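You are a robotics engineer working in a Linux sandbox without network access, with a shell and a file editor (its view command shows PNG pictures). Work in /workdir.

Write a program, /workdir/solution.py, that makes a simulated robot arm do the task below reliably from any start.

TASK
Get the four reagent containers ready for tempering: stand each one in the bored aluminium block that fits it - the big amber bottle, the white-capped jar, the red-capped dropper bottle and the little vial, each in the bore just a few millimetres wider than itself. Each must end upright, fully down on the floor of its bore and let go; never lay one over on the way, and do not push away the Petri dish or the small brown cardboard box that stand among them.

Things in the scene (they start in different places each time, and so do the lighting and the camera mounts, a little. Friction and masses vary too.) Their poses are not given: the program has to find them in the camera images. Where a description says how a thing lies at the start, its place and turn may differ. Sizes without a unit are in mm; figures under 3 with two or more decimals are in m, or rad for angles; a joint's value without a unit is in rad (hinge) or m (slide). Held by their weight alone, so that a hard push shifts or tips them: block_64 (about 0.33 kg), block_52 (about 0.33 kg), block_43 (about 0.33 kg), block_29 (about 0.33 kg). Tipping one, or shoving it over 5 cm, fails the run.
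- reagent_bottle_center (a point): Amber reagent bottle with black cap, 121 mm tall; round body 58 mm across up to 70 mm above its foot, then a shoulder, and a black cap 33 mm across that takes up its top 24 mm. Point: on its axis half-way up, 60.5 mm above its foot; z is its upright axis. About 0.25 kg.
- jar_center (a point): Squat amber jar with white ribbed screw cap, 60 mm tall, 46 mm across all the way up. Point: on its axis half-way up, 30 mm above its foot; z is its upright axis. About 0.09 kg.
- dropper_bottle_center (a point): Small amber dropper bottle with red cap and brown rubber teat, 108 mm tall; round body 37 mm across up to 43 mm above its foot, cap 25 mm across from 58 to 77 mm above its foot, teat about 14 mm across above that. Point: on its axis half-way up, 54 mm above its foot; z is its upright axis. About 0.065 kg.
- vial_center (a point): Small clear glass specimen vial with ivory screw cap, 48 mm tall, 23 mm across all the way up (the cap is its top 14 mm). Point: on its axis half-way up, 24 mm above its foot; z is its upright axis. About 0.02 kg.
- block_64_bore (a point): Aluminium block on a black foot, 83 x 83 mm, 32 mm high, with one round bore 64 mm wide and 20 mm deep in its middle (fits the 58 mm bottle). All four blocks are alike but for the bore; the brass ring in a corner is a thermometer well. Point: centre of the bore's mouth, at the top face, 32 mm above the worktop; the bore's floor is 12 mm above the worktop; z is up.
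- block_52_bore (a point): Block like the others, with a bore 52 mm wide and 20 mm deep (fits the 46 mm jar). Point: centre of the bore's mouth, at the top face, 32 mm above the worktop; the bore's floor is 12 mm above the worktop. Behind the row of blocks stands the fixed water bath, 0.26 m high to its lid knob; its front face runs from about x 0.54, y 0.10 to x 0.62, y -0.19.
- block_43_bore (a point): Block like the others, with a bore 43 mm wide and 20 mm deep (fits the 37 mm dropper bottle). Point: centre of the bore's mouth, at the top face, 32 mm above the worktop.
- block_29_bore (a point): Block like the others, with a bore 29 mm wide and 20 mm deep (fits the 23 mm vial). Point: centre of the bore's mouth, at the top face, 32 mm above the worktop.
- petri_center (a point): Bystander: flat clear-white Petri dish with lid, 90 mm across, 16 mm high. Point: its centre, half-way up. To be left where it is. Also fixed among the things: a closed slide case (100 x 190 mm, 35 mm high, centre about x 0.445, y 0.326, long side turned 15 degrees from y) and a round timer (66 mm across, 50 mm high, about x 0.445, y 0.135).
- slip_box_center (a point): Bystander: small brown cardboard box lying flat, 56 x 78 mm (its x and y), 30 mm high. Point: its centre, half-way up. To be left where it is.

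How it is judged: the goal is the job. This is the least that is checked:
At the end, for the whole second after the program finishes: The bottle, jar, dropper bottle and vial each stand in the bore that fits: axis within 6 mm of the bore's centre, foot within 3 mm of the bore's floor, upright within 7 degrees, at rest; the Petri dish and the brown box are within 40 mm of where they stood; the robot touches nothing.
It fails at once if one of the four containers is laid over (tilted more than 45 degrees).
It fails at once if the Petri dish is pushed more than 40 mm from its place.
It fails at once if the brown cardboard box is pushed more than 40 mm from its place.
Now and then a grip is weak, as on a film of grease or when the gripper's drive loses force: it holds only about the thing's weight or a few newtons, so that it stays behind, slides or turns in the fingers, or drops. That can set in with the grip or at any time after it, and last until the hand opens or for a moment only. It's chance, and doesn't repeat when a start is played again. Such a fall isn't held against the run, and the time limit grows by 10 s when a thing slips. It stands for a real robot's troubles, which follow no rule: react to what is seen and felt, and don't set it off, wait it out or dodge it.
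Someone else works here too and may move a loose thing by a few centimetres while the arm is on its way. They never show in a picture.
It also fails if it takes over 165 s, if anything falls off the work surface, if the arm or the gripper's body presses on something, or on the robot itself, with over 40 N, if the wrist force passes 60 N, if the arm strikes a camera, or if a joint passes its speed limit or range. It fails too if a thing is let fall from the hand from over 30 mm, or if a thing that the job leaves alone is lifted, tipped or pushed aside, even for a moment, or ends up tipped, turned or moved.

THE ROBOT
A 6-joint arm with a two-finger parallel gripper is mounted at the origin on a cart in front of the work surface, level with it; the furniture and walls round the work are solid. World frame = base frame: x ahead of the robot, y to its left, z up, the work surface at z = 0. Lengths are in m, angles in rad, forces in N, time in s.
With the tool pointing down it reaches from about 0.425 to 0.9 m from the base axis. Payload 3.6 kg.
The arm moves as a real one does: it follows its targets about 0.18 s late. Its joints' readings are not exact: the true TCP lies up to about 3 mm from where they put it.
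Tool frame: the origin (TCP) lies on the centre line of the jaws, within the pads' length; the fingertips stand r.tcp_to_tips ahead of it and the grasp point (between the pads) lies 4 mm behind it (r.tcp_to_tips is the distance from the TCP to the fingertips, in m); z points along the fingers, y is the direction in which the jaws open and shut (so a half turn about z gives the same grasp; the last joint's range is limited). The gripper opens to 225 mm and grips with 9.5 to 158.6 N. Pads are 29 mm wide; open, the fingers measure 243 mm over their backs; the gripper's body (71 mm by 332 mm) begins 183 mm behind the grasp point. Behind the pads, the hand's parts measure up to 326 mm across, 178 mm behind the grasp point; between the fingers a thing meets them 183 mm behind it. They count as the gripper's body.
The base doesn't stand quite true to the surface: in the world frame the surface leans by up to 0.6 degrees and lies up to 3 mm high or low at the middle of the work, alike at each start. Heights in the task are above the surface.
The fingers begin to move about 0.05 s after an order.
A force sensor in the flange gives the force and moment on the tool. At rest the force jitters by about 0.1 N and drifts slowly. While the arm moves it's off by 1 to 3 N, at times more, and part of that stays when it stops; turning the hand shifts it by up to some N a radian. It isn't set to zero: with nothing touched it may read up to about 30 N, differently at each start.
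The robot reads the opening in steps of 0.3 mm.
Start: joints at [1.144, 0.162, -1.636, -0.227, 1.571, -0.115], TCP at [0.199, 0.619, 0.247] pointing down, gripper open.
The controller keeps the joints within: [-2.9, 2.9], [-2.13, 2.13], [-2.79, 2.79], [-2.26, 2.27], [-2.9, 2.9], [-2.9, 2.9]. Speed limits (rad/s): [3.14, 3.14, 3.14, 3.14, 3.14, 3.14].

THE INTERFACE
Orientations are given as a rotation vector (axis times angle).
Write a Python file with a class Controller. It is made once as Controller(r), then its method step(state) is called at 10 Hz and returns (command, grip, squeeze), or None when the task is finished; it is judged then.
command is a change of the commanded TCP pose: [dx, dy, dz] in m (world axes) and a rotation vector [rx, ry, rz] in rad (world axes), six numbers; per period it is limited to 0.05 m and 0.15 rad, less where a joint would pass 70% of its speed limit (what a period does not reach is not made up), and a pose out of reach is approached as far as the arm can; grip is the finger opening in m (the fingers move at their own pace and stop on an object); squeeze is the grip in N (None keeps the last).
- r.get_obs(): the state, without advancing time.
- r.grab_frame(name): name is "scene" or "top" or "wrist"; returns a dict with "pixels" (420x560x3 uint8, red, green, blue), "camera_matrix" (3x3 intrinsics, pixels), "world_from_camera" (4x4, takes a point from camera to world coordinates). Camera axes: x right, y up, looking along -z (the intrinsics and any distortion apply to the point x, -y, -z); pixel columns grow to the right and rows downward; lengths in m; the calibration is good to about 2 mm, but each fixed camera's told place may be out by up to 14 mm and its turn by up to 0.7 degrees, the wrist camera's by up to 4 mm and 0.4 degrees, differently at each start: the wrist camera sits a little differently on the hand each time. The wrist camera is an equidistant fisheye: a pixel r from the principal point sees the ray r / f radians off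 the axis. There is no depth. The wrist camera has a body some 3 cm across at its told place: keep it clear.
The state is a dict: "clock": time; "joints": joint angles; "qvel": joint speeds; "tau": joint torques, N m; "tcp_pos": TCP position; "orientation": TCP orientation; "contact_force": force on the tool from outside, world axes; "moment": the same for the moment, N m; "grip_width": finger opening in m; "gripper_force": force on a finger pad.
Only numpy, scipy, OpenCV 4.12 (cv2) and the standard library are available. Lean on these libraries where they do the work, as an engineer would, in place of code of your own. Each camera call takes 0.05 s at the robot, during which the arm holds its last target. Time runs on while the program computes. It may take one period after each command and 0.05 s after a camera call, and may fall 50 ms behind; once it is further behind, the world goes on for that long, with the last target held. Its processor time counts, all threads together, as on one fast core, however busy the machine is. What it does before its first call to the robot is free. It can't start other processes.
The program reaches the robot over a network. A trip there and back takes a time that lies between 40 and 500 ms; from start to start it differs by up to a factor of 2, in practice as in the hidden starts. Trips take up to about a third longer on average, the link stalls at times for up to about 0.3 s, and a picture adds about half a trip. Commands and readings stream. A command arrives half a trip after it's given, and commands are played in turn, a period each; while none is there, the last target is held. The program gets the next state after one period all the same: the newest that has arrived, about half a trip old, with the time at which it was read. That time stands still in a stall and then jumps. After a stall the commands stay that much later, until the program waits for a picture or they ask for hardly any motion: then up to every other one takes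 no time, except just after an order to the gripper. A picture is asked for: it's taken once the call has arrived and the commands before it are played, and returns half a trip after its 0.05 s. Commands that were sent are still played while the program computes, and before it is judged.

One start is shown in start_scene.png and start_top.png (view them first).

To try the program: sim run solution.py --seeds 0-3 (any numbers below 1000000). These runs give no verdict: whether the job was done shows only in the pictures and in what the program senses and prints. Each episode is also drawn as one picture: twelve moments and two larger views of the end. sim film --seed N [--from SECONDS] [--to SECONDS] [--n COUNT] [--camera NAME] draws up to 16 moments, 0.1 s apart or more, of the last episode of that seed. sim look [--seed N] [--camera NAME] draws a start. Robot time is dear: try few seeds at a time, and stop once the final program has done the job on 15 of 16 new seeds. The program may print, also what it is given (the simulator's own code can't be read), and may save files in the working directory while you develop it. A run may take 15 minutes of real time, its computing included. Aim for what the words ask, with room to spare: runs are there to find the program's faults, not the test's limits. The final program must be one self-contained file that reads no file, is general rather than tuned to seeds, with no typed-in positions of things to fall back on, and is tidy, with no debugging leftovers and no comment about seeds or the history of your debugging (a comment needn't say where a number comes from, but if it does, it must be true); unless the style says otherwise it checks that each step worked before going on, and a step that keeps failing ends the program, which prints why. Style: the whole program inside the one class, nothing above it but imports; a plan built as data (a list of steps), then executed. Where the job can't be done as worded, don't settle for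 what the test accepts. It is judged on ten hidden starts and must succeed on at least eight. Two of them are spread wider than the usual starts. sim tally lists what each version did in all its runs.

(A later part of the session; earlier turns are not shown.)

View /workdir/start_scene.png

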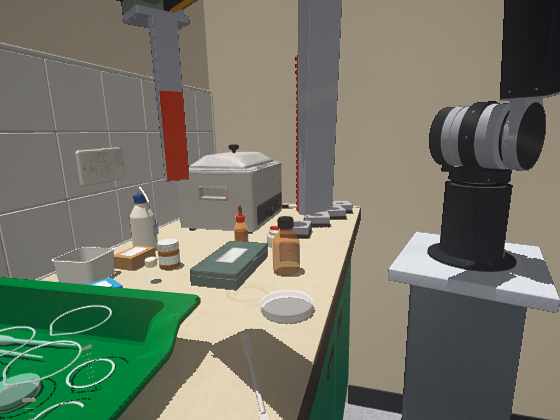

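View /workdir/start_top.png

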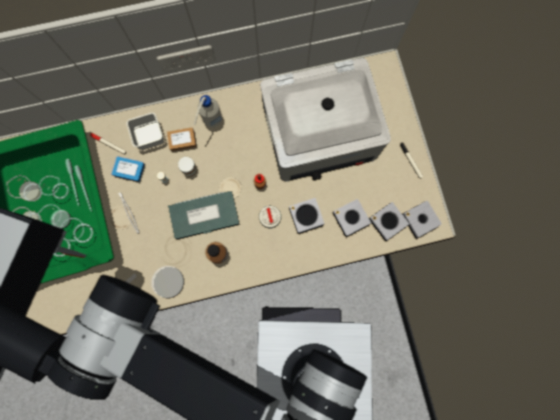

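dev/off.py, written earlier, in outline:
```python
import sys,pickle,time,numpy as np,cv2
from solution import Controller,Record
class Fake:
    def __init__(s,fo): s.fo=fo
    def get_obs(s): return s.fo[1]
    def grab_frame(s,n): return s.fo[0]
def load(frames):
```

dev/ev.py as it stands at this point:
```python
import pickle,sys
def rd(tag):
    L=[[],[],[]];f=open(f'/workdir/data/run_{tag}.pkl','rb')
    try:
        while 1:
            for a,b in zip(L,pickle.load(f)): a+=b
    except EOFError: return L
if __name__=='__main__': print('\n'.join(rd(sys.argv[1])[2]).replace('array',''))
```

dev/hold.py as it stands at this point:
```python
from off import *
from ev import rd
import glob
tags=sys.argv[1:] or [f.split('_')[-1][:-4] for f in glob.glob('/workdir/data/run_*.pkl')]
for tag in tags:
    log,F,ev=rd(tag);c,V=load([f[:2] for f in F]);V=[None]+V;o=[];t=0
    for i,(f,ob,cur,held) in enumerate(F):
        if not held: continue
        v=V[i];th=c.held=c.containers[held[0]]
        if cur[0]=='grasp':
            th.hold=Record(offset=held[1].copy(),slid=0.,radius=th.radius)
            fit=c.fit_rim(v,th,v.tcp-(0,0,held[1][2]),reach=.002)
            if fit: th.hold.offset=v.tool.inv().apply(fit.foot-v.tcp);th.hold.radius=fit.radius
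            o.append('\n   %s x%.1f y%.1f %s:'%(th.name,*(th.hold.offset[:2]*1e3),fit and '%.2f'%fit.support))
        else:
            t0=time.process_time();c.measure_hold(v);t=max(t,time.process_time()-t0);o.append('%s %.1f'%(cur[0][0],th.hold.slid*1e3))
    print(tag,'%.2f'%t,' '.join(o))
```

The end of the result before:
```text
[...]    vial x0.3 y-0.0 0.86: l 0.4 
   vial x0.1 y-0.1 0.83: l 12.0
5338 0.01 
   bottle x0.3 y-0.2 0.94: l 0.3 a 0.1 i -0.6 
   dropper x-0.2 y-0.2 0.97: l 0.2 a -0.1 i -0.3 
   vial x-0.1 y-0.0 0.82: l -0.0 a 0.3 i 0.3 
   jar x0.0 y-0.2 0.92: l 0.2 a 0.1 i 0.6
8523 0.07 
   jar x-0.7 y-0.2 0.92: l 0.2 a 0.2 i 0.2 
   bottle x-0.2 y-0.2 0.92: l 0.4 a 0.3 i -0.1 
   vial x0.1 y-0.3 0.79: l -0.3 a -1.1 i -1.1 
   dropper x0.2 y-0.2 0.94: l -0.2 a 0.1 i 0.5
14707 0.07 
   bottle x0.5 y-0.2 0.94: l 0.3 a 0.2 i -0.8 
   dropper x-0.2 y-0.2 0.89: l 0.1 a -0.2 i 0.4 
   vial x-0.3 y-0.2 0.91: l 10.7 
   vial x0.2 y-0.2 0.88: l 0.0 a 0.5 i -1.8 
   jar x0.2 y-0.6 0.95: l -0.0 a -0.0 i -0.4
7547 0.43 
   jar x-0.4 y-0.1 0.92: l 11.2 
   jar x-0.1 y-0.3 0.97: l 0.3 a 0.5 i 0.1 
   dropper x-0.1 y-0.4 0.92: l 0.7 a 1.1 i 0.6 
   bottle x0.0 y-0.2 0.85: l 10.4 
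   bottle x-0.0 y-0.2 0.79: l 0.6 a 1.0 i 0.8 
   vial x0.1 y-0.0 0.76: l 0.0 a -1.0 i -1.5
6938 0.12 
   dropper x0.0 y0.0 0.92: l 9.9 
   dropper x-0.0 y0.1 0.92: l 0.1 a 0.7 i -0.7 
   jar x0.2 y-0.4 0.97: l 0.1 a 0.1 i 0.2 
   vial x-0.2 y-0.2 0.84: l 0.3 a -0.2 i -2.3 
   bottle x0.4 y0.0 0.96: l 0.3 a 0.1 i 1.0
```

```bash
cd /workdir; sed -n 1,560p solution.py
```

```bash
cd /workdir; sed -n '560,$p' solution.py
```

```text
from collections import Counter
from contextlib import suppress
from itertools import product
from types import SimpleNamespace as Record

import cv2
import numpy as np
from scipy.ndimage import gaussian_filter1d, minimum_filter1d
from scipy.optimize import least_squares, linear_sum_assignment
from scipy.spatial.distance import cdist
from scipy.spatial.transform import Rotation


class Controller:
    """Stands four reagent containers in the bores that fit them.

    The wrist camera is calibrated on the finger pads, the bench is surveyed, and a
    list of steps is built and executed. Each step is a generator of motion commands
    that checks its own result and raises Failed, upon which recovery steps are queued.
    """

    class Failed(Exception):
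        """A step did not achieve what it was for."""

    class Slipped(Failed):
        """The fingers closed further while they held a container."""

    TRANSFER = ("approach", "grasp", "lift", "carry", "align", "insert", "release")

    # What the camera looks for: a rim of `radius` at height `rim` over the foot, with a wall
    # that runs `wall` down from it. Inside, it is brighter in the colour `mix` than outside, by
    # a log ratio of about `contrast`. `flags`:
    #   solid:  top and wall look alike, so only their common outline shows
    #   pale:   in the hand's shadow it may also be darker than what lies behind it
    #   hollow: the wall is seen on the far side, not the near one
    #   teat:   the dropper's teat hides a part of the rim
    CONTAINERS = {
        "bottle": dict(width=.058, height=.121, bore=.064, squeeze=20., rim=.1205, radius=.0152,
                       wall=.022, mix=(-1, 0, 0), contrast=.35, flags={"solid"}),
        "jar": dict(width=.046, height=.060, bore=.052, squeeze=15., rim=.060, radius=.0221,
                    wall=.013, mix=(0, 0, 1), contrast=.08, flags={"pale"}),
        "dropper": dict(width=.037, height=.108, bore=.043, squeeze=15., rim=.0755, radius=.0124,
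                        wall=.017, mix=(1, -1, 0), contrast=.35, flags={"teat"}),
        "vial": dict(width=.023, height=.048, bore=.029, squeeze=12., rim=.048, radius=.0108,
                     wall=.014, mix=(0, 0, 1), contrast=.08, flags={"pale"}),
    }
    BORE = dict(rim=.032, wall=.020, mix=(-.33, -.33, -.33), contrast=.40, flags={"hollow"})
    # Rectangular bystanders: brighter in `mix` inside the `outer` rectangle and outside the `inner`.
    BOXES = [
        dict(name="brown box", rim=.030, outer=(.028, .039), inner=(.018, .028), mix=(1, 0, -1), contrast=.20),
        dict(name="blue box", rim=.025, outer=(.028, .039), inner=(.018, .028), mix=(-1, 0, 1), contrast=.30),
    ]
    WASH_CAP = dict(rim=.146, radius=.016, wall=.016, mix=(-1, 0, 1), contrast=.50, flags={"solid"})
    BORE_FLOOR = .012
    BLOCK_RADIUS = .059

    # Fixed furniture as rounded prisms: x, y, half sizes, turn, rounding radius, height.
    BENCH_TURN = np.radians(15.)
    FURNITURE = [
        (.445, .326, .050, .095, BENCH_TURN, 0., .035),     # slide case
        (.445, .135, 0., 0., 0., .033, .050),               # timer
        (.700, -.013, .125, .152, BENCH_TURN, 0., .185),    # water bath
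        (.700, -.013, .105, .132, BENCH_TURN, 0., .235),    # its lid
        (.700, -.013, 0., 0., 0., .025, .260),              # its knob
        (.966, .259, .100, 1.00, BENCH_TURN, .012, 1.00),   # back wall
        (.638, -.450, 1.00, .100, BENCH_TURN, .008, 1.00),  # side wall
    ]
    # Corners of the parts of the bench that are searched.
    BLOCK_AREA = ((.30, -.40), (.64, .16))
    CONTAINER_AREA = ((.22, .04), (.80, .62))
    WHOLE_AREA = ((.22, -.40), (.80, .62))
    # Places (x, y, yaw) from which the wrist camera sees the bench.
    SURVEY = [(.32, .36, .45), (.50, .38, .25), (.43, .21, .15),
              (.43, .03, -.10), (.41, -.09, -.20), (.39, -.18, -.45)]
    SURVEY_HEIGHT = .21

    # The red face of a finger pad in the tool frame: ends along z, half width, thickness.
    PAD_TIP, PAD_ROOT, PAD_HALF, PAD_THICK = .0039, -.0956, .0129, .0028
    FULL_OPEN = .225
    YAWS = np.radians(np.arange(-95, 106, 10))  # within the last joint's range all over the bench
    MIN_REACH = .415
    TIPS_OVER_FOOT = .026       # leaves the fingertips clear of the block at the bore's floor
    ALIGN_HEIGHT = .052         # of the foot over the worktop, while lining up with the bore
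    RELEASE_GAP = .009          # between each finger and a container that is let go
    TRAVEL_HEIGHT = .145        # of the fingertips, with the hand empty
    PERIOD = .1
    TOUCH_FORCE = 5.
    SPOKES = 48
    MIN_SCORE = .4
    MAX_TRIES = 5

    def __init__(self, r):
        cv2.setNumThreads(1)
        self.r = r
        self.containers = {name: Record(name=name, foot=None, hold=None, just_found=False, **spec)
                           for name, spec in self.CONTAINERS.items()}
        self.bores = {name: Record(name=name + "'s bore", foot=None, radius=spec["bore"] / 2, **self.BORE)
                      for name, spec in self.CONTAINERS.items()}
        self.boxes = [Record(foot=None, turn=0., flags=set(), **spec) for spec in self.BOXES]
        self.wash_bottle, self.last_views = [], []
        self.intrinsics = self.told_mount = self.mount = None
        self.plane = np.zeros(3)
        self.grip, self.squeeze = self.FULL_OPEN, 15.
        self.held = None
        self.failures = Counter()
        self.state = r.get_obs()
        self.adopt_measured_pose()
        self.commands = self.execute()

    def step(self, state):
        self.state = state
        command = next(self.commands, None)
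        return None if command is None else (command, self.grip, self.squeeze)

    # ------------------------------------------------------------------ the plan

    def execute(self):
        """Runs the plan. A step may return steps to do next; a failed one is followed by a recovery."""
        closing = [("look_over", None)] + [("confirm", name) for name in self.containers]
        plan = [("survey", None)] + closing
        while plan:
            action, name = plan.pop(0)
            try:
                plan = ((yield from getattr(self, action)(name)) or []) + plan
            except self.Failed as reason:
                print(f"{self.state['clock']:.1f} s: {action} ({name or 'bench'}) failed: {reason}")
                self.failures[action, name] += 1
                if self.failures[action, name] >= self.MAX_TRIES:
                    print(f"Giving up: {action} ({name or 'bench'}) keeps failing.")
                    if self.held:
                        with suppress(self.Failed):
                            yield from self.put_back(name)
                    return
                if name is None:
                    plan.insert(0, (action, None))
                    continue
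                recovery = "regain" if isinstance(reason, self.Slipped) else "put_back" if self.held else "search"
                others = [entry for entry in plan if entry[1] != name and entry not in closing]
                plan = [(recovery, name)] + others + closing
        print(f"Done after {self.state['clock']:.1f} s: all four containers stand in their bores.")

    def transfer_steps(self, name, first="approach"):
        return [(action, name) for action in self.TRANSFER[self.TRANSFER.index(first):]]

    def build_plan(self, names):
        """Fills the far end of the row first, unless a container is hemmed in by another."""
        plan, gone = [], []
        waiting = sorted(names, key=lambda name: self.bores[name].foot[1])
        while waiting:
            room = [min(self.choose_grasp(self.containers[name], gone)[2], .008) for name in waiting]
            name = waiting.pop(int(np.argmax(room)))
            gone.append(self.containers[name])
            plan += self.transfer_steps(name)
        return plan

    # ------------------------------------------------------------------ the steps

    def survey(self, _):
        """Calibrates the camera, finds every thing and the worktop, and returns the plan."""
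        self.calibrate_camera()
        views = yield from self.tour(self.SURVEY)
        self.map_bench(views)
        return self.build_plan(self.containers)

    def approach(self, name):
        """Brings the open fingers just over the container, following it if it was moved."""
        c = self.containers[name]
        yaw, self.grip, room = self.choose_grasp(c)
        yield from self.travel(c.foot[:2], yaw, self.TRAVEL_HEIGHT)
        for _ in range(6):
            view = self.look()
            if not (self.track(view, c) or c.just_found):
                raise self.Failed("the container is not seen")
            self.track_neighbours(view, c)
            if self.clearance(c.foot, np.array([yaw]), self.grip, [c])[0] < min(room, .010) - .002:
                yaw, self.grip, room = self.choose_grasp(c)
            if room < 0:
                raise self.Failed("no room for the fingers")
            if np.linalg.norm(c.foot[:2] - self.pos[:2]) > .004 or abs(yaw - self.yaw) > .01:
                yield from self.travel(c.foot[:2], yaw, self.TRAVEL_HEIGHT)
                continue
            hover = c.foot + (0, 0, c.height + .012 + self.r.tcp_to_tips)
            if self.pos[2] - hover[2] < .02:
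                return
            yield from self.move_to(hover, yaw)
        raise self.Failed("the container does not stay in place")

    def grasp(self, name):
        """Closes on the container and records where it sits in the hand."""
        c = self.containers[name]
        c.just_found = False
        yield from self.move_to((*c.foot[:2], self.pos[2]), settle=False)
        if (yield from self.lower(c.foot[2] + self.TIPS_OVER_FOOT + self.r.tcp_to_tips, .06)):
            raise self.Failed("the fingers met something on the way down")
        self.squeeze = c.squeeze
        yield from self.set_grip(0.)
        if abs(self.state["grip_width"] - c.width) > .004:
            raise self.Failed(f"the fingers closed to {self.state['grip_width'] * 1e3:.0f} mm")
        self.held = c
        c.hold = Record(offset=np.array([0, 0, self.pos[2] - c.foot[2]]), slid=0.,
                        width=self.state["grip_width"], radius=c.radius)
        view = self.look()
        fit = self.fit_rim(view, c, np.r_[view.tcp[:2], c.foot[2]], reach=.002)
        if fit is not None:
            c.foot, c.hold.radius = fit.foot, fit.radius
        c.hold.offset = view.tool.inv().apply(c.foot - view.tcp)

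    def lift(self, name):
        """Raises the container a little and checks that it came along."""
        c = self.containers[name]
        yield from self.move_to(self.pos + (0, 0, .015))
        self.measure_hold(self.look())
        if self.state["gripper_force"] < c.squeeze / 2:
            raise self.Failed("the grip is weak")
        if c.hold.slid > .004:
            raise self.Failed(f"it slid {c.hold.slid * 1e3:.0f} mm in the fingers")

    def carry(self, name):
        """Carries the container to just over its bore."""
        c, bore = self.containers[name], self.bores[name]
        yaw = self.choose_placing(c, bore)
        yield from self.travel(bore.foot[:2] - self.tool_rotation(yaw).apply(c.hold.offset)[:2],
                               yaw, self.carry_height(c), settle=False)
        yield from self.move_to((*self.pos[:2], self.hover_height(c, bore)))

    def align(self, name):
        """Centres the foot over the bore, measuring both in the same picture."""
        c, bore = self.containers[name], self.bores[name]
        just_seen = False
        for _ in range(4):
            view = self.look()
            foot = self.measure_hold(view)
            if not (self.track(view, bore) or just_seen):
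                yield from self.look_for_bore(bore)
                just_seen = True
            elif np.linalg.norm(bore.foot[:2] - foot[:2]) < .005:
                xy = view.tcp[:2] + bore.foot[:2] - foot[:2]
                yield from self.move_to((*xy, self.hover_height(c, bore)), settle=False)
                return
            yield from self.carry(name)
        raise self.Failed("the container does not line up with the bore")

    def look_for_bore(self, bore):
        """Looks from places round a bore that was moved to where the hand's load hides it."""
        spots = bore.foot[:2] + self.turned(np.array([(-.06, 0), (-.03, .06), (-.03, -.06), (0, .08), (0, -.08)]),
                                            np.array(self.yaw))
        for xy in spots:
            room = self.clearance(np.r_[xy, self.TRAVEL_HEIGHT], np.array([self.yaw]), self.held.width)
            if room[0] > .01 and np.linalg.norm(xy) > self.MIN_REACH - .015:
                yield from self.travel(xy, self.yaw, self.carry_height(self.held))
                if self.track(self.look(), bore, window=.06):
                    return
        raise self.Failed("the bore is not seen")

    def insert(self, name):
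        """Lowers the container until it is felt to stand, and checks how deep that is."""
        c, bore = self.containers[name], self.bores[name]
        for attempt in range(2):
            if attempt:
                yield from self.align(name)
            floor = bore.foot[2] + self.BORE_FLOOR
            seated = floor + c.hold.offset[2]
            deepest = floor + self.TIPS_OVER_FOOT + self.r.tcp_to_tips - .004
            yield from self.lower(deepest, .015, slow_from=seated + .003, narrow_from=seated + .024)
            foot = self.measure_hold(self.look())
            if foot[2] < floor + .010:
                c.foot = np.r_[foot[:2], floor]
                return
            yield from self.move_to((*self.pos[:2], self.hover_height(c, bore)))
        raise self.Failed("the container does not go down the bore")

    def release(self, name):
        """Lets go, checks that the container stays in the bore, and rises clear of it."""
        c = self.containers[name]
        yield from self.open_hand(c)
        fit = self.fit_rim(self.look(), c, c.foot, reach=.003)
        yield from self.rise()
        fit = fit or self.fit_rim(self.look(), c, c.foot, reach=.003)
        if fit is None or not self.is_seated(name, fit.foot):
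            raise self.Failed("the container does not stand in the bore")

    def look_over(self, _):
        """Takes fresh pictures of the row of blocks."""
        self.last_views = yield from self.tour(self.stations_near(np.mean([b.foot for b in self.bores.values()], axis=0)))

    def confirm(self, name):
        """Checks, by its triangulated place, that a container stands on the floor of its bore."""
        yield from ()
        c = self.containers[name]
        fit = self.triangulate(self.last_views, c, c.foot)
        if fit is None or not self.is_seated(name, fit.foot):
            raise self.Failed("the container is not seated")

    # ------------------------------------------------------------------ recovery steps

    def regain(self, name):
        """After a slip: goes on if the container still hangs in the fingers, else lets go of it."""
        c = self.containers[name]
        c.hold.width = 0.
        yield from self.settle()
        yield from self.set_grip(0.)
        at_start = np.linalg.norm(self.pos[:2] - c.foot[:2]) < .01
        if self.state["grip_width"] > .008:
            slid_before = c.hold.slid
            foot = self.measure_hold(self.look())
            if c.hold.slid > slid_before + .004 and not at_start and foot[2] > self.ground(foot) + .006:
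                c.hold.width = self.state["grip_width"]
                return self.transfer_steps(name, "carry")
            yield from self.lower(self.ground(self.pos) + c.hold.offset[2] - .004, .02)
        yield from self.open_hand(c)
        yield from self.rise()
        if at_start:
            return self.transfer_steps(name)
        c.foot = np.r_[self.pos[:2], self.ground(self.pos)]
        return [("search", name)]

    def put_back(self, name):
        """Stands the held container down where it was picked up, to grip it afresh."""
        c = self.containers[name]
        standing = c.foot[2] + c.hold.offset[2]
        if np.linalg.norm(self.pos[:2] - c.foot[:2]) > .01:
            yield from self.travel(c.foot[:2], self.choose_grasp(c)[0], self.carry_height(c))
            yield from self.move_to((*self.pos[:2], standing + .02))
        yield from self.lower(min(self.pos[2], standing - .003), .02, slow_from=standing + .003)
        yield from self.open_hand(c)
        yield from self.rise()
        return self.transfer_steps(name)

    def search(self, name):
        """Finds a container again, on whatever it stands: first close by, then anywhere."""
        c, bases = self.containers[name], (0., .014, .033)
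        yield from self.open_hand(c)
        yield from self.rise()
        views = yield from self.tour(self.stations_near(c.foot))
        if not self.find_container(views, c, (c.foot[:2] - .12, c.foot[:2] + .12), bases):
            views += yield from self.tour(self.SURVEY)
            if not self.find_container(views, c, self.WHOLE_AREA, bases):
                raise self.Failed("the container is not seen standing anywhere")
        for other in self.containers.values():
            if other is not c and np.linalg.norm(other.foot[:2] - c.foot[:2]) < .14:
                fit = self.locate(views, other, (other.foot[:2] - .06, other.foot[:2] + .06),
                                  other.foot[2] - self.ground(other.foot))
                if fit is not None:
                    other.foot[:2] = fit.foot[:2]
        if self.is_seated(name, c.foot):
            c.foot[2] = self.bores[name].foot[2] + self.BORE_FLOOR
            return []
        c.foot[2], c.just_found = self.support_under(c), True
        return self.transfer_steps(name)

    # ------------------------------------------------------------------ motion

    @staticmethod
    def tool_rotation(yaw):
        return Rotation.from_euler("xz", (np.pi, yaw))

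    def adopt_measured_pose(self):
        self.pos = np.array(self.state["tcp_pos"], float)
        self.rotation = Rotation.from_rotvec(self.state["orientation"])
        self.yaw = self.rotation.as_euler("xyz")[2]

    def command(self, pos, yaw):
        """The change that takes the commanded pose to `pos`, pointing down at `yaw`."""
        rotation = self.tool_rotation(yaw)
        change = np.r_[pos - self.pos, (rotation * self.rotation.inv()).as_rotvec()]
        self.pos, self.yaw, self.rotation = np.array(pos, float), yaw, rotation
        return change

    def follow(self, path):
        """Moves along rows of (x, y, z, yaw) with a smooth start and stop."""
        speed, acceleration = (.25, .9) if self.held else (.40, 1.4)
        arc = np.r_[0, np.cumsum(np.linalg.norm(np.diff(path, axis=0) * (1, 1, 1, .25), axis=1))]
        duration = max(1.5 * arc[-1] / speed, np.sqrt(6 * arc[-1] / acceleration))
        for u in np.linspace(0, 1, int(np.ceil(duration / self.PERIOD)) + 1)[1:]:
            pose = [np.interp(u * u * (3 - 2 * u) * arc[-1], arc, column) for column in path.T]
            yield self.command(pose[:3], pose[3])
            self.check_hold()

    def settle(self):
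        """Waits until the arm rests at the commanded pose."""
        deadline = self.state["clock"] + 2.
        while self.state["clock"] < deadline:
            yield np.zeros(6)
            self.check_hold()
            if (np.linalg.norm(self.state["tcp_pos"] - self.pos) < .002
                    and np.abs(self.state["qvel"]).max() < .02):
                return
        if np.linalg.norm(self.state["tcp_pos"] - self.pos) > .004:
            self.adopt_measured_pose()

    def move_to(self, pos, yaw=None, settle=True):
        yield from self.follow(np.array([(*self.pos, self.yaw), (*pos, self.yaw if yaw is None else yaw)]))
        if settle:
            yield from self.settle()

    def travel(self, xy, yaw, height, settle=True):
        """Goes to `xy` round or over the obstacles, with the lowest point at least `height` up."""
        path = self.route(np.asarray(xy), yaw, height)
        if path[0, 2] > self.pos[2]:
            yield from self.move_to(path[0, :3], settle=False)
        else:
            ramp = np.linspace(self.pos[2], path[-1, 2], len(path))
            path[:, 2] = np.maximum(path[:, 2], ramp)
        yield from self.follow(path)
        if settle:
            yield from self.settle()

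    def rise(self):
        yield from self.move_to((*self.pos[:2], max(self.pos[2], self.TRAVEL_HEIGHT + .01)), settle=False)

    def carry_height(self, c):
        """Foot height in transit: low, yet so that a container that drops falls clear of the fingers."""
        return max(.06, c.height - self.TIPS_OVER_FOOT + .008)

    def hover_height(self, c, bore):
        return bore.foot[2] + self.ALIGN_HEIGHT + c.hold.offset[2]

    def stations_near(self, place):
        """The three survey stations nearest to a place, in their order along the bench."""
        nearest = sorted(self.SURVEY, key=lambda station: np.linalg.norm(station[:2] - place[:2]))[:3]
        return [station for station in self.SURVEY if station in nearest]

    def tour(self, stations):
        """Takes a picture at each station; after a failure the hand, and so its shadow, is turned."""
        turn = (0, -.4, -.2)[sum(self.failures.values()) % 3]
        views = []
        for x, y, yaw in stations:
            yield from self.travel((x, y), yaw + turn, self.SURVEY_HEIGHT)
            if self.grip < self.FULL_OPEN:
                yield from self.set_grip(self.FULL_OPEN)
            views.append(self.look())
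        return views

    def lower(self, z, speed, slow_from=-np.inf, narrow_from=-np.inf):
        """Goes straight down to `z`; on touching something, stops there unloaded and returns True.

        The arm strays sideways for a moment when it sets off, so it passes `narrow_from`
        only once it is back on the line.
        """
        rest = self.state["contact_force"][2]
        arrived = waited = 0
        while arrived < 4:
            astray = np.linalg.norm(self.state["tcp_pos"][:2] - self.pos[:2]) > .0012
            lowest = z
            if astray and self.pos[2] >= narrow_from > z and waited < 40:
                lowest, waited = narrow_from, waited + 1
            pace = speed if self.pos[2] > slow_from else speed / 2
            yield self.command((*self.pos[:2], max(lowest, self.pos[2] - pace * self.PERIOD)), self.yaw)
            if self.state["contact_force"][2] - rest > self.TOUCH_FORCE:
                yield self.command((*self.pos[:2], self.state["tcp_pos"][2] + .0007), self.yaw)
                yield from self.settle()
                return True
            self.check_hold()
            arrived += (self.pos[2] <= z) * (1 if self.state["tcp_pos"][2] < z + .004 else .2)
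        return False

    def set_grip(self, width):
        """Orders an opening and waits until the fingers reach it or press on something."""
        self.grip = width
        deadline = self.state["clock"] + 2.5
        while self.state["clock"] < deadline:
            before = self.state
            yield np.zeros(6)
            now = self.state["grip_width"]
            steady = self.state["clock"] > before["clock"] and abs(now - before["grip_width"]) < .001
            if abs(now - width) < .001 or (steady and width < now and self.state["gripper_force"] > .5):
                return

    def open_hand(self, c):
        self.held = None
        yield from self.set_grip(max(self.grip, c.width + 2 * self.RELEASE_GAP))

    def check_hold(self):
        """Raises Slipped if the fingers have closed further on what they hold."""
        if self.held and self.state["grip_width"] < self.held.hold.width - .004:
            raise self.Slipped("the container slipped in the fingers")

    # ------------------------------------------------------------------ clearance and routes

    def ground(self, xy):
        """Height of the worktop."""
        return self.plane[0] + (np.asarray(xy)[..., :2] - (.5, .1)) @ self.plane[1:]

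    def is_seated(self, name, foot):
        """Whether a foot is over the middle of its bore and nearer to the floor than to the mouth."""
        offset = foot - self.bores[name].foot
        return np.linalg.norm(offset[:2]) < .007 and abs(offset[2] - self.BORE_FLOOR) < .010

    def support_under(self, c):
        """The height of the known surface that a container stands on, else its measured one."""
        levels = [0., self.FURNITURE[0][-1]]
        for bore in self.bores.values():
            apart = np.linalg.norm(c.foot[:2] - bore.foot[:2])
            if apart < bore.radius - c.width / 2 + .003:
                levels = [self.BORE_FLOOR]
            elif apart < self.BLOCK_RADIUS:
                levels = [bore.rim]
        nearest = min(self.ground(c.foot) + np.array(levels), key=lambda level: abs(level - c.foot[2]))
        return nearest if abs(nearest - c.foot[2]) < .010 else c.foot[2]

    def obstacles(self, ignore=()):
        """Everything on the bench as rounded prisms, with heights in the world frame."""
        prisms = self.FURNITURE + self.wash_bottle
        prisms += [(*box.foot[:2], *box.outer, box.turn, .002, box.rim) for box in self.boxes if box.foot is not None]
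        prisms += [(*bore.foot[:2], 0, 0, 0, self.BLOCK_RADIUS, bore.rim)
                   for bore in self.bores.values() if bore.foot is not None]
        prisms += [(*c.foot[:2], 0, 0, 0, c.width / 2, c.foot[2] - self.ground(c.foot) + c.height)
                   for c in self.containers.values()
                   if c.foot is not None and all(c is not other for other in ignore)]
        prisms = np.array(prisms)
        prisms[:, 6] += self.ground(prisms)
        return prisms

    @staticmethod
    def distances(points, prisms):
        """Signed horizontal distance from each point to each prism."""
        x, y, half_x, half_y, turn, radius, _ = prisms.T
        dx, dy = points[..., 0, None] - x, points[..., 1, None] - y
        u = np.abs(dx * np.cos(turn) + dy * np.sin(turn)) - half_x
        v = np.abs(dy * np.cos(turn) - dx * np.sin(turn)) - half_y
        return np.hypot(np.maximum(u, 0), np.maximum(v, 0)) + np.minimum(np.maximum(u, v), 0) - radius

    def hand_points(self, opening, load=None):
        """Points on the fingers, gripper body, camera and a held container, z up from the TCP."""
        tips = -self.r.tcp_to_tips
        points = [(x, side * (opening / 2 + back), tips + up)
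                  for side, x in product((-1, 1), (-.0145, 0, .0145))
                  for back, up in ((0, 0), (.010, 0), (.016, .04), (.022, .10))]
        points += [(x, y, .182) for x, y in product((-.036, .036), np.linspace(-.166, .166, 9))]
        points += [(self.mount[0][0] + x, -self.mount[0][1] + y, .265) for x, y in .025 * self.circle(4)]
        if load is not None:
            points += [(*xy, -load.hold.offset[2]) for xy in self.circle(12) * load.width / 2]
        return np.array(points)

    @staticmethod
    def circle(count):
        angles = np.linspace(0, 2 * np.pi, count, endpoint=False)
        return np.c_[np.cos(angles), np.sin(angles)]

    @staticmethod
    def turned(points, yaws):
        """The points' x and y turned by each yaw."""
        cos, sin = np.cos(yaws)[..., None], np.sin(yaws)[..., None]
        return np.stack([cos * points[:, 0] - sin * points[:, 1], sin * points[:, 0] + cos * points[:, 1]], -1)

    def clearance(self, foot, yaws, opening, ignore=()):
        """The hand's distance from the obstacles, at each yaw, when it holds a thing at `foot`."""
        points, prisms = self.hand_points(opening), self.obstacles([self.held, *ignore])
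        above = foot[2] + self.TIPS_OVER_FOOT + self.r.tcp_to_tips + points[:, 2, None] - prisms[:, 6]
        beside = self.distances(foot[:2] + self.turned(points, yaws), prisms)
        return np.maximum(beside, 3 * above).min(axis=(1, 2))

    def choose_grasp(self, c, gone=()):
        """The yaw and opening that leave most room round the fingers, and that room."""
        options, yaws = [], self.YAWS
        for gap in (.012, .006):
            room = self.clearance(c.foot, yaws, c.width + 2 * gap, [c, *gone])
            merit = (np.minimum(room, .015) + .1 * np.minimum(room, .035) + gap / 2
                     - .001 * np.abs(yaws - self.BENCH_TURN) - .0005 * np.abs(yaws - self.yaw))
            best = merit.argmax()
```

```text
            best = merit.argmax()
            options.append((merit[best], yaws[best], c.width + 2 * gap, room[best]))
        return max(options)[1:]

    def choose_placing(self, c, bore):
        """The yaw that leaves room to let go, turning the hand no further than it must."""
        room = self.clearance(bore.foot + (0, 0, self.BORE_FLOOR), self.YAWS, c.width + 2 * self.RELEASE_GAP)
        if room.max() < 0:
            raise self.Failed("no room for the hand at the bore")
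        return self.YAWS[np.argmax(np.minimum(room, .02) - .002 * np.abs(self.YAWS - self.yaw))]

    def route(self, goal, yaw, height):
        """The best of a fan of curves to `goal`, each raised over what lies under it."""
        start = self.pos[:2]
        opening = self.held.width if self.held else max(self.grip, self.state["grip_width"])
        points = self.hand_points(opening, self.held)
        prisms = self.obstacles([self.held])
        length = np.linalg.norm(goal - start)
        u = np.linspace(0, 1, 6 + int(length / .015 + abs(yaw - self.yaw) / .15))
        across = (goal - start)[::-1] * (-1, 1)
        bends = (0,) if length < .03 else (0, -.2, .2, -.5, .5)
        turning = [u] if abs(yaw - self.yaw) < .05 else [u, 1 - (1 - u) ** 3, u ** 3]
        best = (np.inf, None)
        for early, late, progress in product(bends, bends, turning):
            yaws = self.yaw + progress * (yaw - self.yaw)
            xy = (start + np.outer(u, goal - start)
                  + np.outer(3 * u * (1 - u) * (early * (1 - u) + late * u), across))
            arc = np.r_[0, np.cumsum(np.linalg.norm(np.diff(xy, axis=0), axis=1))]
            detour = arc[-1] + 100 * max(self.MIN_REACH - np.linalg.norm(xy, axis=1).min(), 0)
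            if detour >= best[0]:
                continue
            margin = np.minimum(.003 + .25 * np.minimum(arc, arc[-1] - arc), .02)
            near = self.distances(xy[:, None] + self.turned(points, yaws), prisms) < margin[:, None, None]
            lowest = self.ground(xy) + height - points[:, 2].min()
            needed = np.where(near, prisms[:, 6] + .025 - points[:, 2, None], 0).max(axis=(1, 2))
            apart = np.maximum(np.abs(arc - arc[:, None]) - .015, 0)
            z = np.maximum(lowest, (needed - 15 * apart ** 2).max(axis=1))
            cost = detour + 3 * (z - lowest).max() + 5 * (z - lowest).mean()
            if cost < best[0] and z.max() < .35:
                best = (cost, np.c_[xy, z, yaws])
        if best[1] is None:
            raise self.Failed("no way is clear of the walls")
        return best[1]

    # ------------------------------------------------------------------ the camera

    def project(self, points, position, rotation):
        """Pixels of points for the fisheye at the given pose."""
        local = (points.reshape(-1, 3) - position) @ rotation.as_matrix()
        rays = local[:, :2] * (1, -1) / np.maximum(-local[:, 2:], 1e-3)
        pixels = cv2.fisheye.distortPoints(rays[None], self.intrinsics, np.zeros(4))
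        return pixels.reshape(*points.shape[:-1], 2)

    @staticmethod
    def sample(image, pixels, interpolation=cv2.INTER_LINEAR):
        return cv2.remap(image, pixels.astype(np.float32), None, interpolation)

    @staticmethod
    def falling_edges(profiles, blur, rise_weight=0.):
        """The steepness of each row where it falls most steeply, else zero; rises count by their weight."""
        fall = -gaussian_filter1d(profiles, blur, axis=1, order=1, mode="nearest")
        fall = np.maximum(fall, -rise_weight * fall)
        peak = np.zeros(fall.shape, bool)
        peak[:, 1:-1] = (fall[:, 1:-1] >= fall[:, :-2]) & (fall[:, 1:-1] > fall[:, 2:])
        return np.where(peak, fall, 0)

    def calibrate_camera(self):
        """Fits the camera's pose on the hand to the outlines of the two red pads."""
        frame, state = self.r.grab_frame("wrist"), self.r.get_obs()
        self.intrinsics = np.asarray(frame["camera_matrix"], float)
        pose, to_tool = np.asarray(frame["world_from_camera"]), Rotation.from_rotvec(state["orientation"]).inv()
        self.told_mount = (to_tool.apply(pose[:3, 3] - state["tcp_pos"]), to_tool * Rotation.from_matrix(pose[:3, :3]))
        redness = frame["pixels"].astype(np.float32) @ np.float32((1, -1, 0))
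        inner, outer = state["grip_width"] / 2, state["grip_width"] / 2 + self.PAD_THICK
        edges = []
        for side, x, z in [(side, x, z) for side in (-1, 1)
                           for x, z in zip(np.linspace(-.01, .01, 10), np.linspace(0, -.085, 10))]:
            edges += [((x, side * inner, self.PAD_TIP), (0, 0, 1)), ((x, side * outer, self.PAD_ROOT), (0, 0, -1)),
                      ((-self.PAD_HALF, side * inner, z), (-1, 0, 0)), ((self.PAD_HALF, side * outer, z), (1, 0, 0))]
        points, outward = np.array(edges).transpose(1, 0, 2)
        spread = np.repeat((.005, .008), 3)

        def mount(error):
            return self.told_mount[0] + error[:3], Rotation.from_rotvec(error[3:]) * self.told_mount[1]

        error = np.zeros(6)
        for reach in (10, 4, 3):
            at, along, out = (self.project(points + 1e-3 * step, *mount(error))
                              for step in (0, np.cross(outward, (0, 1, 0)), outward))
            normal = (along - at)[:, ::-1] * (1, -1)
            normal *= (np.sign(np.sum((out - at) * normal, axis=1)) / np.linalg.norm(normal, axis=1))[:, None]
            line = at[:, None] + np.arange(-reach, reach, .2)[:, None] * normal[:, None]
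            index = self.falling_edges(self.sample(redness, line, cv2.INTER_CUBIC), 4).argmax(axis=1)
            found = line[np.arange(len(line)), index]
            fit = least_squares(
                lambda e: np.r_[np.sum((self.project(points, *mount(e)) - found) * normal, axis=1), e / spread],
                error, loss="soft_l1", f_scale=.4, x_scale=spread)
            error = fit.x
        if np.median(np.abs(fit.fun)) > .6:
            raise self.Failed("the finger pads are not seen where they should be")
        self.mount = mount(error)

    def look(self):
        """A wrist picture with its calibrated pose and a mask of what the hand does not hide."""
        frame = self.r.grab_frame("wrist")
        pose = np.asarray(frame["world_from_camera"])
        tool = Rotation.from_matrix(pose[:3, :3]) * self.told_mount[1].inv()
        tcp = pose[:3, 3] - tool.apply(self.told_mount[0])
        pixels = frame["pixels"].astype(np.float32)
        clear = np.ones(pixels.shape[:2], np.uint8)
        half = self.r.get_obs()["grip_width"] / 2
        for side in (-1, 1):
            self.hide(clear, [(x, side * (half + back), z) for x in (-.015, .015)
                              for back, z in ((0, .007), (.010, .007), (0, -.19), (.024, -.19))])
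        for y in np.arange(-.24, .24, .04):
            self.hide(clear, list(product((-.06, .038), (y, y + .04), (-.182,))))
            self.hide(clear, list(product((.038, .08), (y, y + .04), (-.182,)))[:2]
                      + list(product((.038,), (y, y + .04), (-.27,))))
        return Record(pixels=pixels, log=np.log(pixels + 10), clear=clear, tcp=tcp, tool=tool,
                      position=tcp + tool.apply(self.mount[0]), rotation=tool * self.mount[1])

    def hide(self, mask, corners):
        """Clears the mask where a convex solid, given in the tool frame, covers the picture."""
        pixels = self.project(np.array(corners), *self.mount).round().astype(np.int32)
        cv2.fillConvexPoly(mask, cv2.convexHull(pixels), 0)

    def clear_mask(self, view, thing):
        """The part of a picture in which `thing` is hidden by neither the hand nor its load."""
        if self.held is None or thing is self.held:
            return view.clear
        c, mask = self.held, view.clear.copy()
        self.hide(mask, [c.hold.offset + (*xy, -up) for xy in self.circle(24) * c.width / 2
                         for up in (0, c.height)])
        return mask

    # ------------------------------------------------------------------ finding things

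    @staticmethod
    def view_weight(view, points):
        """Views from straight above count most."""
        slant = np.linalg.norm(points[..., :2] - view.position[:2], axis=-1) / (view.position[2] - points[..., 2])
        return np.exp(-(slant / .6) ** 2)

    def score_outlines(self, views, thing, outlines, corners, base=0.):
        """How well each outline, as rows of point and outward normal, fits at each place of a grid.

        The pictures are rectified onto the plane of the thing's rim, so that only an
        outline at that height lines up in all of them. A perfect match scores about 1.
        """
        cell = .0015
        outlines = np.array(outlines)
        border = int(np.abs(outlines[..., :2]).max() / cell) + 1
        wall = thing.wall if "solid" in thing.flags else 0
        blur = (.0012 + wall / 15) / cell
        reversed_weight = .6 * ("pale" in thing.flags)
        xs, ys = (np.arange(low - border * cell, high + border * cell, cell) for low, high in np.transpose(corners))
        foot_z = self.ground(np.mean(corners, axis=0)) + base
        z = foot_z + thing.rim - wall / 2

        def shifted(image, i=0, j=0):
            return image[border + i:len(xs) - border + i, border + j:len(ys) - border + j]

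        feet = shifted(np.dstack(np.broadcast_arrays(xs[:, None], ys, foot_z))).astype(np.float32)
        total = np.zeros((len(outlines), *feet.shape[:2]), np.float32)
        weights = np.full_like(total, .12 * outlines.shape[1])
        for view in views:
            weight = self.view_weight(view, feet).astype(np.float32)
            if weight.max() < .2:
                continue
            # A virtual camera that looks straight down, with one pixel to a grid cell.
            focal = (view.position[2] - z) / cell
            column, row = (view.position[1] - ys[0]) / cell, (view.position[0] - xs[0]) / cell
            turn = np.array([[0, 1, 0], [1, 0, 0], [0, 0, -1]]) @ view.rotation.as_matrix() * (1, -1, -1)
            maps = cv2.fisheye.initUndistortRectifyMap(
                self.intrinsics, np.zeros(4), turn, np.array([[focal, 0, column], [0, focal, row], [0, 0, 1]]),
                (len(ys), len(xs)), cv2.CV_32FC1)
            image = cv2.remap(view.log @ np.float32(thing.mix) / thing.contrast, *maps, cv2.INTER_LINEAR)
            image = cv2.GaussianBlur(image, (0, 0), blur)
            clear = cv2.remap(self.clear_mask(view, thing), *maps, cv2.INTER_NEAREST)
            clear = cv2.erode(clear, np.ones((3, 3), np.uint8))
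            slope_x, slope_y = (3 * blur * slope for slope in np.gradient(image))
            scale = clear / np.maximum(cv2.magnitude(slope_x, slope_y), 1)
            slope_x, slope_y = slope_x * scale, slope_y * scale
            for k, outline in enumerate(outlines):
                agreement, count = np.zeros_like(weight), np.zeros(weight.shape, np.uint8)
                for x, y, normal_x, normal_y in outline.tolist():
                    i, j = round(x / cell), round(y / cell)
                    here_x, here_y = shifted(slope_x, i, j), shifted(slope_y, i, j)
                    fall = cv2.addWeighted(here_x, -normal_x, here_y, -normal_y, 0)
                    askew = cv2.addWeighted(here_x, -normal_y, here_y, normal_x, 0)
                    agreement += np.maximum(fall, -reversed_weight * fall) ** 2 - askew ** 2 / 2
                    count += shifted(clear, i, j)
                total[k] += weight * agreement
                weights[k] += weight * count
        return total / weights, feet

    def ring(self, thing):
        return np.c_[self.circle(20) * thing.radius, self.circle(20)]

    def rim_edges(self, view, thing, centre, reach):
        """Sub-pixel edges along spokes across a rim, and across the foot of its wall where that shows.

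        Returns their places as if they lay at the rim's height, their strengths, their spokes'
        numbers, and the number of spokes that the hand does not hide.
        """
        directions = self.circle(self.SPOKES)
        slant = (centre[:2] - view.position[:2]) / (view.position[2] - centre[2])
        walled = (directions @ slant < 0) != ("hollow" in thing.flags)
        spoke, drop, weight = np.arange(len(directions)), thing.wall * walled, np.ones(len(directions))
        if "solid" not in thing.flags:
            if thing.wall * np.linalg.norm(slant) > .002:
                spoke, drop = np.r_[spoke, spoke[walled]], np.r_[np.zeros(len(spoke)), drop[walled]]
                weight = np.where(drop > 0, .6, 1)
            else:
                drop = drop / 2
        radii = thing.radius + np.linspace(-reach, reach, 2 * round(reach / .0001) + 1)
        line = np.dstack([centre[:2] + directions[spoke, None] * radii[:, None],
                          np.repeat(centre[2] - drop[:, None], len(radii), axis=1)])
        pixels = self.project(line, view.position, view.rotation)
        clear = minimum_filter1d(self.sample(self.clear_mask(view, thing), pixels, cv2.INTER_NEAREST), 15) > 0
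        if "teat" in thing.flags:
            teat = np.linspace(0, (thing.height - thing.rim) * slant, 6)
            clear &= cdist(directions[spoke] * thing.radius, teat).min(axis=1, keepdims=True) > .008
        profiles = self.sample(view.pixels, pixels, cv2.INTER_CUBIC) @ np.float32(thing.mix)
        may_rise = ("pale" in thing.flags) & ((drop > 0) | ~walled[spoke])
        fall = self.falling_edges(profiles, 7, .6 * may_rise[:, None]) * clear
        row, column = np.nonzero(fall > np.maximum(.1, fall.max(axis=1, keepdims=True) / 4))
        strength = weight[row] * np.minimum(fall[row, column] / .3, 1)
        return line[row, column, :2], strength, spoke[row], len(set(spoke[clear[:, len(radii) // 2]]))

    def fit_rim(self, view, thing, foot, reach=.006, radius=None):
        """Fits the thing's rim within `reach` of `foot`, at that height; None if it is not there."""
        expected, spread = (radius, 1e-5) if radius else (thing.radius, 2e-4)
        centre, found_radius = np.array(foot[:2], float), expected
        for voting in (True, False):
            edges, strength, spokes, visible = self.rim_edges(
                view, thing, np.r_[centre, foot[2] + thing.rim], reach + .002 if voting else .003)
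            if len(edges) < 10:
                return None
            if voting:
                shifts = np.array(list(product(np.linspace(-1, 1, 15), repeat=2)))
                votes = np.exp(-((cdist(centre + reach * shifts, edges) - expected) / .001) ** 2) @ strength
                centre = centre + reach * shifts[np.argmax(votes * (1 - .25 * np.sum(shifts ** 2, axis=1)))]

            def misfit(p):
                return np.linalg.norm(edges - p[:2], axis=1) - p[2]

            guess = np.r_[centre, found_radius]
            scale = np.sqrt(strength) * (np.abs(misfit(guess)) < .0015) / .0004
            fit = least_squares(lambda p: np.r_[misfit(p) * scale, (p[2] - expected) / spread],
                                guess, loss=self.edge_loss, x_scale=.001, max_nfev=10).x
            centre, found_radius = fit[:2], fit[2]
        hits = len(set(spokes[np.abs(misfit(fit)) < .001]))
        if hits < max(10, .55 * visible) or abs(found_radius - thing.radius) > .0012:
            return None
        return Record(foot=np.r_[centre, foot[2]], radius=found_radius,
                      support=min(hits / max(visible, 1), 1), arc=hits / self.SPOKES)

    @staticmethod
    def edge_loss(squares):
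        """Cauchy loss for the edge points, a plain square for the prior that follows them."""
        loss = np.array([np.log1p(squares), 1 / (1 + squares), -1 / (1 + squares) ** 2])
        loss[:, -1] = squares[-1], 1, 0
        return loss

    def triangulate(self, views, thing, foot):
        """Fits the rim in the three best views and meets their lines of sight; None if they fail."""
        rim = foot + (0, 0, thing.rim)
        ranked = sorted(views, key=lambda view: -self.view_weight(view, rim))[:4]
        fits = [(view, self.fit_rim(view, thing, foot)) for view in ranked if self.view_weight(view, rim) > .1]
        fits = [(view, fit) for view, fit in fits if fit is not None][:3]
        if len(fits) < 2:
            return None
        seen = np.array([fit.foot[:2] for _, fit in fits])
        slant = np.array([(rim - view.position)[:2] / (rim - view.position)[2] for view, _ in fits])
        trust = np.array([[self.view_weight(view, rim) ** .5] for view, _ in fits]) / .001
        x, y, up = least_squares(lambda p: np.r_[((seen + slant * p[2] - p[:2]) * trust).ravel(), p[2] / .02],
                                 np.r_[foot[:2], 0], loss="cauchy", x_scale=.001).x
        return Record(foot=np.array([x, y, foot[2] + up]), support=sum(fit.support for _, fit in fits) / 3)

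    def locate(self, views, thing, corners, base=0.):
        """The best match for a round thing within an area, refined; None if there is none."""
        (score,), feet = self.score_outlines(views, thing, [self.ring(thing)], corners, base)
        solid = np.array([prism for prism in self.FURNITURE + self.wash_bottle[:1] if prism[-1] > base + .01])
        likely = score > self.MIN_SCORE
        score[likely] *= self.distances(feet[likely], solid).min(axis=1) > 0
        fits, threshold = [], max(self.MIN_SCORE, score.max() - .15)
        for _ in range(4):
            best = np.unravel_index(score.argmax(), score.shape)
            if score[best] < threshold:
                break
            foot = feet[best].astype(float)
            fit = self.triangulate(views, thing, foot) if len(views) > 1 else self.fit_rim(views[0], thing, foot)
            if fit is not None:
                fit.score = score[best] * fit.support
                fits.append(fit)
            score[np.linalg.norm(feet - feet[best], axis=-1) < .015] = -1
        return max(fits, key=lambda fit: fit.score, default=None)

    def track(self, view, thing, window=.055):
        """Looks for a thing near its last place and updates that; returns whether it was found."""
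        fit = self.fit_rim(view, thing, thing.foot)
        if fit is None or fit.support < .75:
            corners = (thing.foot[:2] - window, thing.foot[:2] + window)
            moved = self.locate([view], thing, corners, thing.foot[2] - self.ground(thing.foot))
            if moved is not None and moved.support > .7 and moved.arc > .55:
                fit = moved
        if fit is not None:
            thing.foot = fit.foot
        return fit is not None

    def track_neighbours(self, view, c):
        """Updates the loose things that stand near enough to be in the fingers' way."""
        for other in self.containers.values():
            if other is not c and self.is_near_and_in_sight(view, other, other.radius):
                self.track(view, other)
        for box in self.boxes:
            if box.foot is not None and self.is_near_and_in_sight(view, box, .035):
                self.find_box([view], box, (box.foot[:2] - .05, box.foot[:2] + .05), .55)

    def is_near_and_in_sight(self, view, thing, radius):
        rim = thing.foot + np.c_[self.circle(12) * radius, np.full(12, thing.rim)]
        clear = self.sample(view.clear, self.project(rim[None], view.position, view.rotation), cv2.INTER_NEAREST)
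        return np.linalg.norm(thing.foot[:2] - view.tcp[:2]) < .14 and clear.mean() > .7

    def measure_hold(self, view):
        """Measures how far the container has slid along its axis in the hand and returns its foot.

        Shadows can spoil the rim, so it takes a clear fit to show that anything has changed.
        """
        c = self.held
        expected = view.tcp + view.tool.apply(c.hold.offset)
        best, best_support = None, .7
        for slide in sorted(np.arange(-.024, c.height, .004).round(3), key=abs):
            if -.004 <= c.hold.slid + slide <= c.height - self.TIPS_OVER_FOOT:
                fit = self.fit_rim(view, c, expected - (0, 0, slide), reach=.001, radius=c.hold.radius)
                support = 0 if fit is None else fit.support + .2 * (slide == 0)
                if support > best_support:
                    best, best_support = fit, support
                if best_support > .95:
                    break
        if best is not None:
            # The rim lies where its line of sight meets the container's axis.
            sight = view.tool.inv().apply(best.foot + (0, 0, c.rim) - view.position)
            depth = sight[2] * (c.hold.offset[0] - self.mount[0][0]) / sight[0]
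            slid = self.mount[0][2] + depth + c.rim - c.hold.offset[2]
            c.hold.slid += slid
            c.hold.offset[2] += slid
        return view.tcp + view.tool.apply(c.hold.offset)

    def find_container(self, views, c, area, bases=(0.,)):
        fits = [self.locate(views, c, area, base) for base in bases]
        fits = [fit for fit in fits if fit is not None]
        if fits:
            c.foot = max(fits, key=lambda fit: fit.score).foot
        return bool(fits)

    def find_bores(self, views):
        """Finds the four best dark mouths and gives each container the one of its size."""
        bores = list(self.bores.values())
        scores, feet = self.score_outlines(views, bores[0], [self.ring(bore) for bore in bores], self.BLOCK_AREA)
        left, fits = scores.max(axis=0), []
        for _ in bores:
            apart = np.linalg.norm(feet - feet[np.unravel_index(left.argmax(), left.shape)], axis=-1)
            near = apart < .015
            fits.append([self.triangulate(views, bore, feet[near][score[near].argmax()].astype(float))
                         if score[near].max() > self.MIN_SCORE else None for bore, score in zip(bores, scores)])
            left[apart < .07] = -1
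        support = [[fit.support if fit else 0 for fit in row] for row in fits]
        for place, size in zip(*linear_sum_assignment(support, maximize=True)):
            if fits[place][size] is None:
                raise self.Failed(f"the {bores[size].name} is not seen")
            bores[size].foot = fits[place][size].foot

    def find_box(self, views, box, corners, min_score):
        """Updates a rectangular thing's place and turn if it is seen."""
        normals = np.repeat(self.circle(4).round(), 2, axis=0)
        square = normals + normals[:, ::-1] * np.tile((-.6, .6), 4)[:, None]
        turns = np.radians(np.arange(0, 180, 15))
        outlines = np.dstack([self.turned(np.vstack([square * box.outer, square * box.inner]), turns),
                              self.turned(np.vstack([normals, -normals]), turns)])
        scores, feet = self.score_outlines(views, box, outlines, corners)
        best = np.unravel_index(scores.argmax(), scores.shape)
        if scores[best] > min_score:
            box.foot, box.turn = feet[best[1:]], turns[best[0]]

    def find_wash_bottle(self, views):
        """Adds the blue-capped wash bottle and its spout to the obstacles if it is seen."""
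        cap = Record(**self.WASH_CAP)
        (score,), feet = self.score_outlines(views, cap, [self.ring(cap)], self.CONTAINER_AREA)
        if score.max() < self.MIN_SCORE:
            return
        foot = feet[np.unravel_index(score.argmax(), score.shape)]
        headings = np.radians(np.arange(0, 360, 3))
        ridge = np.zeros(len(headings))
        for view in views:
            lines = []
            for aside in (0, -.007, .007):
                spout = np.linspace((.025, aside, .150), (.070, aside, .133), 12)
                line = np.dstack([foot[:2] + self.turned(spout, headings),
                                  np.tile(foot[2] + spout[:, 2], (len(headings), 1))])
                lines.append(self.sample(view.log[..., 2], self.project(line, view.position, view.rotation)))
            ridge += self.view_weight(view, foot) * np.clip(lines[0] - np.maximum(*lines[1:]), 0, .1).mean(axis=1)
        heading = headings[ridge.argmax()]
        middle = foot[:2] + .038 * np.array([np.cos(heading), np.sin(heading)])
        self.wash_bottle = [(*foot[:2], 0, 0, 0, .035, .145), (*middle, .038, 0, heading, .006, .165)]

    def map_bench(self, views):
        """Finds all things, fits the worktop's plane to their feet and stands them on it."""
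        self.find_bores(views)
        self.find_wash_bottle(views)
        for c in self.containers.values():
            if not self.find_container(views, c, self.CONTAINER_AREA):
                raise self.Failed(f"the {c.name} is not seen")
        things = [*self.bores.values(), *self.containers.values()]
        feet = np.array([thing.foot for thing in things])
        design = np.c_[np.ones(len(feet)), feet[:, :2] - (.5, .1)]
        self.plane = least_squares(lambda p: np.r_[(design @ p - feet[:, 2]) / .001, p[1:] / .007],
                                   np.zeros(3), loss="soft_l1").x
        for thing in things:
            thing.foot[2] = self.ground(thing.foot)
        for box in self.boxes:
            self.find_box(views, box, self.CONTAINER_AREA, self.MIN_SCORE)
```

```bash
cd /workdir; python3 - <<'E'
exec(open('dev/ed.py').read())
cut("            self.hide(clear, list(product((-.06, .038), (y, y + .04), (-.182,))))","        return Record(pixels",'''            self.hide(clear, list(product((-.06, .038), (y, y + .04), (-.182, -.27))))
''')
rep('"""Updates the loose things that stand near enough to be in the fingers\' way."""','"""Updates the other loose things round the hand, in case they were moved."""')
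rep("self.is_near_and_in_sight(view, other, other.radius)","self.is_in_sight(view, other, other.radius, .26)")
rep("self.is_near_and_in_sight(view, box, .035)","self.is_in_sight(view, box, .035, .14)")
rep("    def is_near_and_in_sight(self, view, thing, radius):\n","    def is_in_sight(self, view, thing, radius, within):\n")
rep("view.tcp[:2]) < .14 and clear","view.tcp[:2]) < within and clear")
rep('''        clear = self.sample(view.clear, self.project(rim[None], view.position, view.rotation), cv2.INTER_NEAREST)
''','''        pixels = self.project(rim[None], view.position, view.rotation)
        clear = self.sample(self.clear_mask(view, thing), pixels, cv2.INTER_NEAREST)
''')
rep('''        self.measure_hold(self.look())
        if self.state["gripper_force"]''','''        view = self.look()
        self.measure_hold(view)
        if self.state["gripper_force"]''')
rep('''mm in the fingers")

    def carry''','''mm in the fingers")
        self.track_neighbours(view, c)

    def carry''')
rep('''        self.last_views = yield from self.tour(self.stations_near(np.mean([b.foot for b in self.bores.values()], axis=0)))''','''        middle = np.mean([bore.foot for bore in self.bores.values()], axis=0)
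        self.last_views = yield from self.tour(self.stations_near(middle))''')
rep('''        rest = self.state["contact_force"][2]
''','''        z, rest = min(z, self.pos[2]), self.state["contact_force"][2]
''')
rep("self.lower(min(self.pos[2], standing - .003), .02","self.lower(standing - .003, .02")
rep('''        for side, x, z in [(side, x, z) for side in (-1, 1)
                           for x, z in zip(np.linspace(-.01, .01, 10), np.linspace(0, -.085, 10))]:''','''        for side, (x, z) in product((-1, 1), np.linspace((-.01, 0), (.01, -.085), 10)):''')
rep("def build_plan(self, names):","def build_plan(self):");rep("sorted(names,","sorted(self.containers,");rep("self.build_plan(self.containers)","self.build_plan()")
rep('"""Fits the rim in the three best views and meets their lines of sight; None if they fail."""','"""Fits the rim in up to three views and intersects the lines of sight; None if under two fit."""')
save()
E
cat > dev/nb.py <<'E'
from off import *
from ev import rd
import glob
for tag in [f.split('_')[-1][:-4] for f in glob.glob('/workdir/data/run_*.pkl')]:
    log,F,ev=rd(tag);c,V=load([f[:2] for f in F]);V=[None]+V;c.map_bench(V[1:7]);o=[]
    for th in c.containers.values():
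        (s,),feet=c.score_outlines(V[1:7],th,[c.ring(th)],c.CONTAINER_AREA);d=np.linalg.norm(feet[...,:2]-th.foot[:2],axis=-1)
        o.append('%s %.2f/%.2f'%(th.name[0],s[d<.01].max(),s[d>.05].max()))
    print(tag,o,len(c.wash_bottle),[b.foot is not None for b in c.boxes]);n=0
    for i,(f,ob,cur,held) in enumerate(F):
        if cur[0]=='release': th=c.containers[cur[1]];th.foot=c.bores[cur[1]].foot+(0,0,.012)
        if cur[0] in('approach','lift'):
            th=c.containers[cur[1]];c.held=None
            if held: c.held=th;th.hold=Record(offset=held[1])
            else: c.track(V[i],th)
            T=[*c.containers.values(),*c.boxes];P=[t.foot.copy() for t in T];c.track_neighbours(V[i],th)
            for t,p in zip(T,P):
                if np.linalg.norm(t.foot-p)>.005: print('    ',i,cur,t.name,(t.foot-p)*1e3)
E
python3 dev/nb.py
```

```text
511 ['b 0.75/0.48', 'j 0.92/0.50', 'd 0.73/0.23', 'v 0.84/0.47'] 2 [True, True]
     8 ('approach', 'jar') bottle [16.7 -8.7  0. ]
3059 ['b 0.87/0.52', 'j 0.84/0.41', 'd 0.73/0.24', 'v 0.76/0.50'] 2 [True, True]
1991 ['b 0.82/0.46', 'j 0.91/0.40', 'd 0.57/0.19', 'v 0.68/0.43'] 2 [True, True]
3058 ['b 0.85/0.52', 'j 0.90/0.43', 'd 0.70/0.21', 'v 0.79/0.46'] 2 [True, True]
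15477 ['b 0.78/0.49', 'j 0.83/0.36', 'd 0.76/0.21', 'v 0.75/0.44'] 2 [True, True]
8445 ['b 0.80/0.55', 'j 0.81/0.35', 'd 0.75/0.23', 'v 0.84/0.45'] 2 [True, True]
6229 ['b 0.69/0.46', 'j 0.91/0.40', 'd 0.74/0.23', 'v 0.86/0.44'] 2 [True, True]
2630 ['b 0.62/0.55', 'j 0.70/0.43', 'd 0.67/0.24', 'v 0.85/0.47'] 2 [True, True]
5338 ['b 0.76/0.52', 'j 0.74/0.45', 'd 0.72/0.24', 'v 0.81/0.46'] 2 [True, True]
8523 ['b 0.84/0.46', 'j 0.91/0.39', 'd 0.58/0.16', 'v 0.72/0.45'] 2 [True, True]
14707 ['b 0.65/0.46', 'j 0.77/0.43', 'd 0.63/0.19', 'v 0.84/0.44'] 2 [True, True]
7547 ['b 0.56/0.46', 'j 0.87/0.38', 'd 0.74/0.22', 'v 0.66/0.43'] 2 [True, True]
6938 ['b 0.88/0.53', 'j 0.77/0.38', 'd 0.60/0.24', 'v 0.85/0.45'] 2 [True, True]
```

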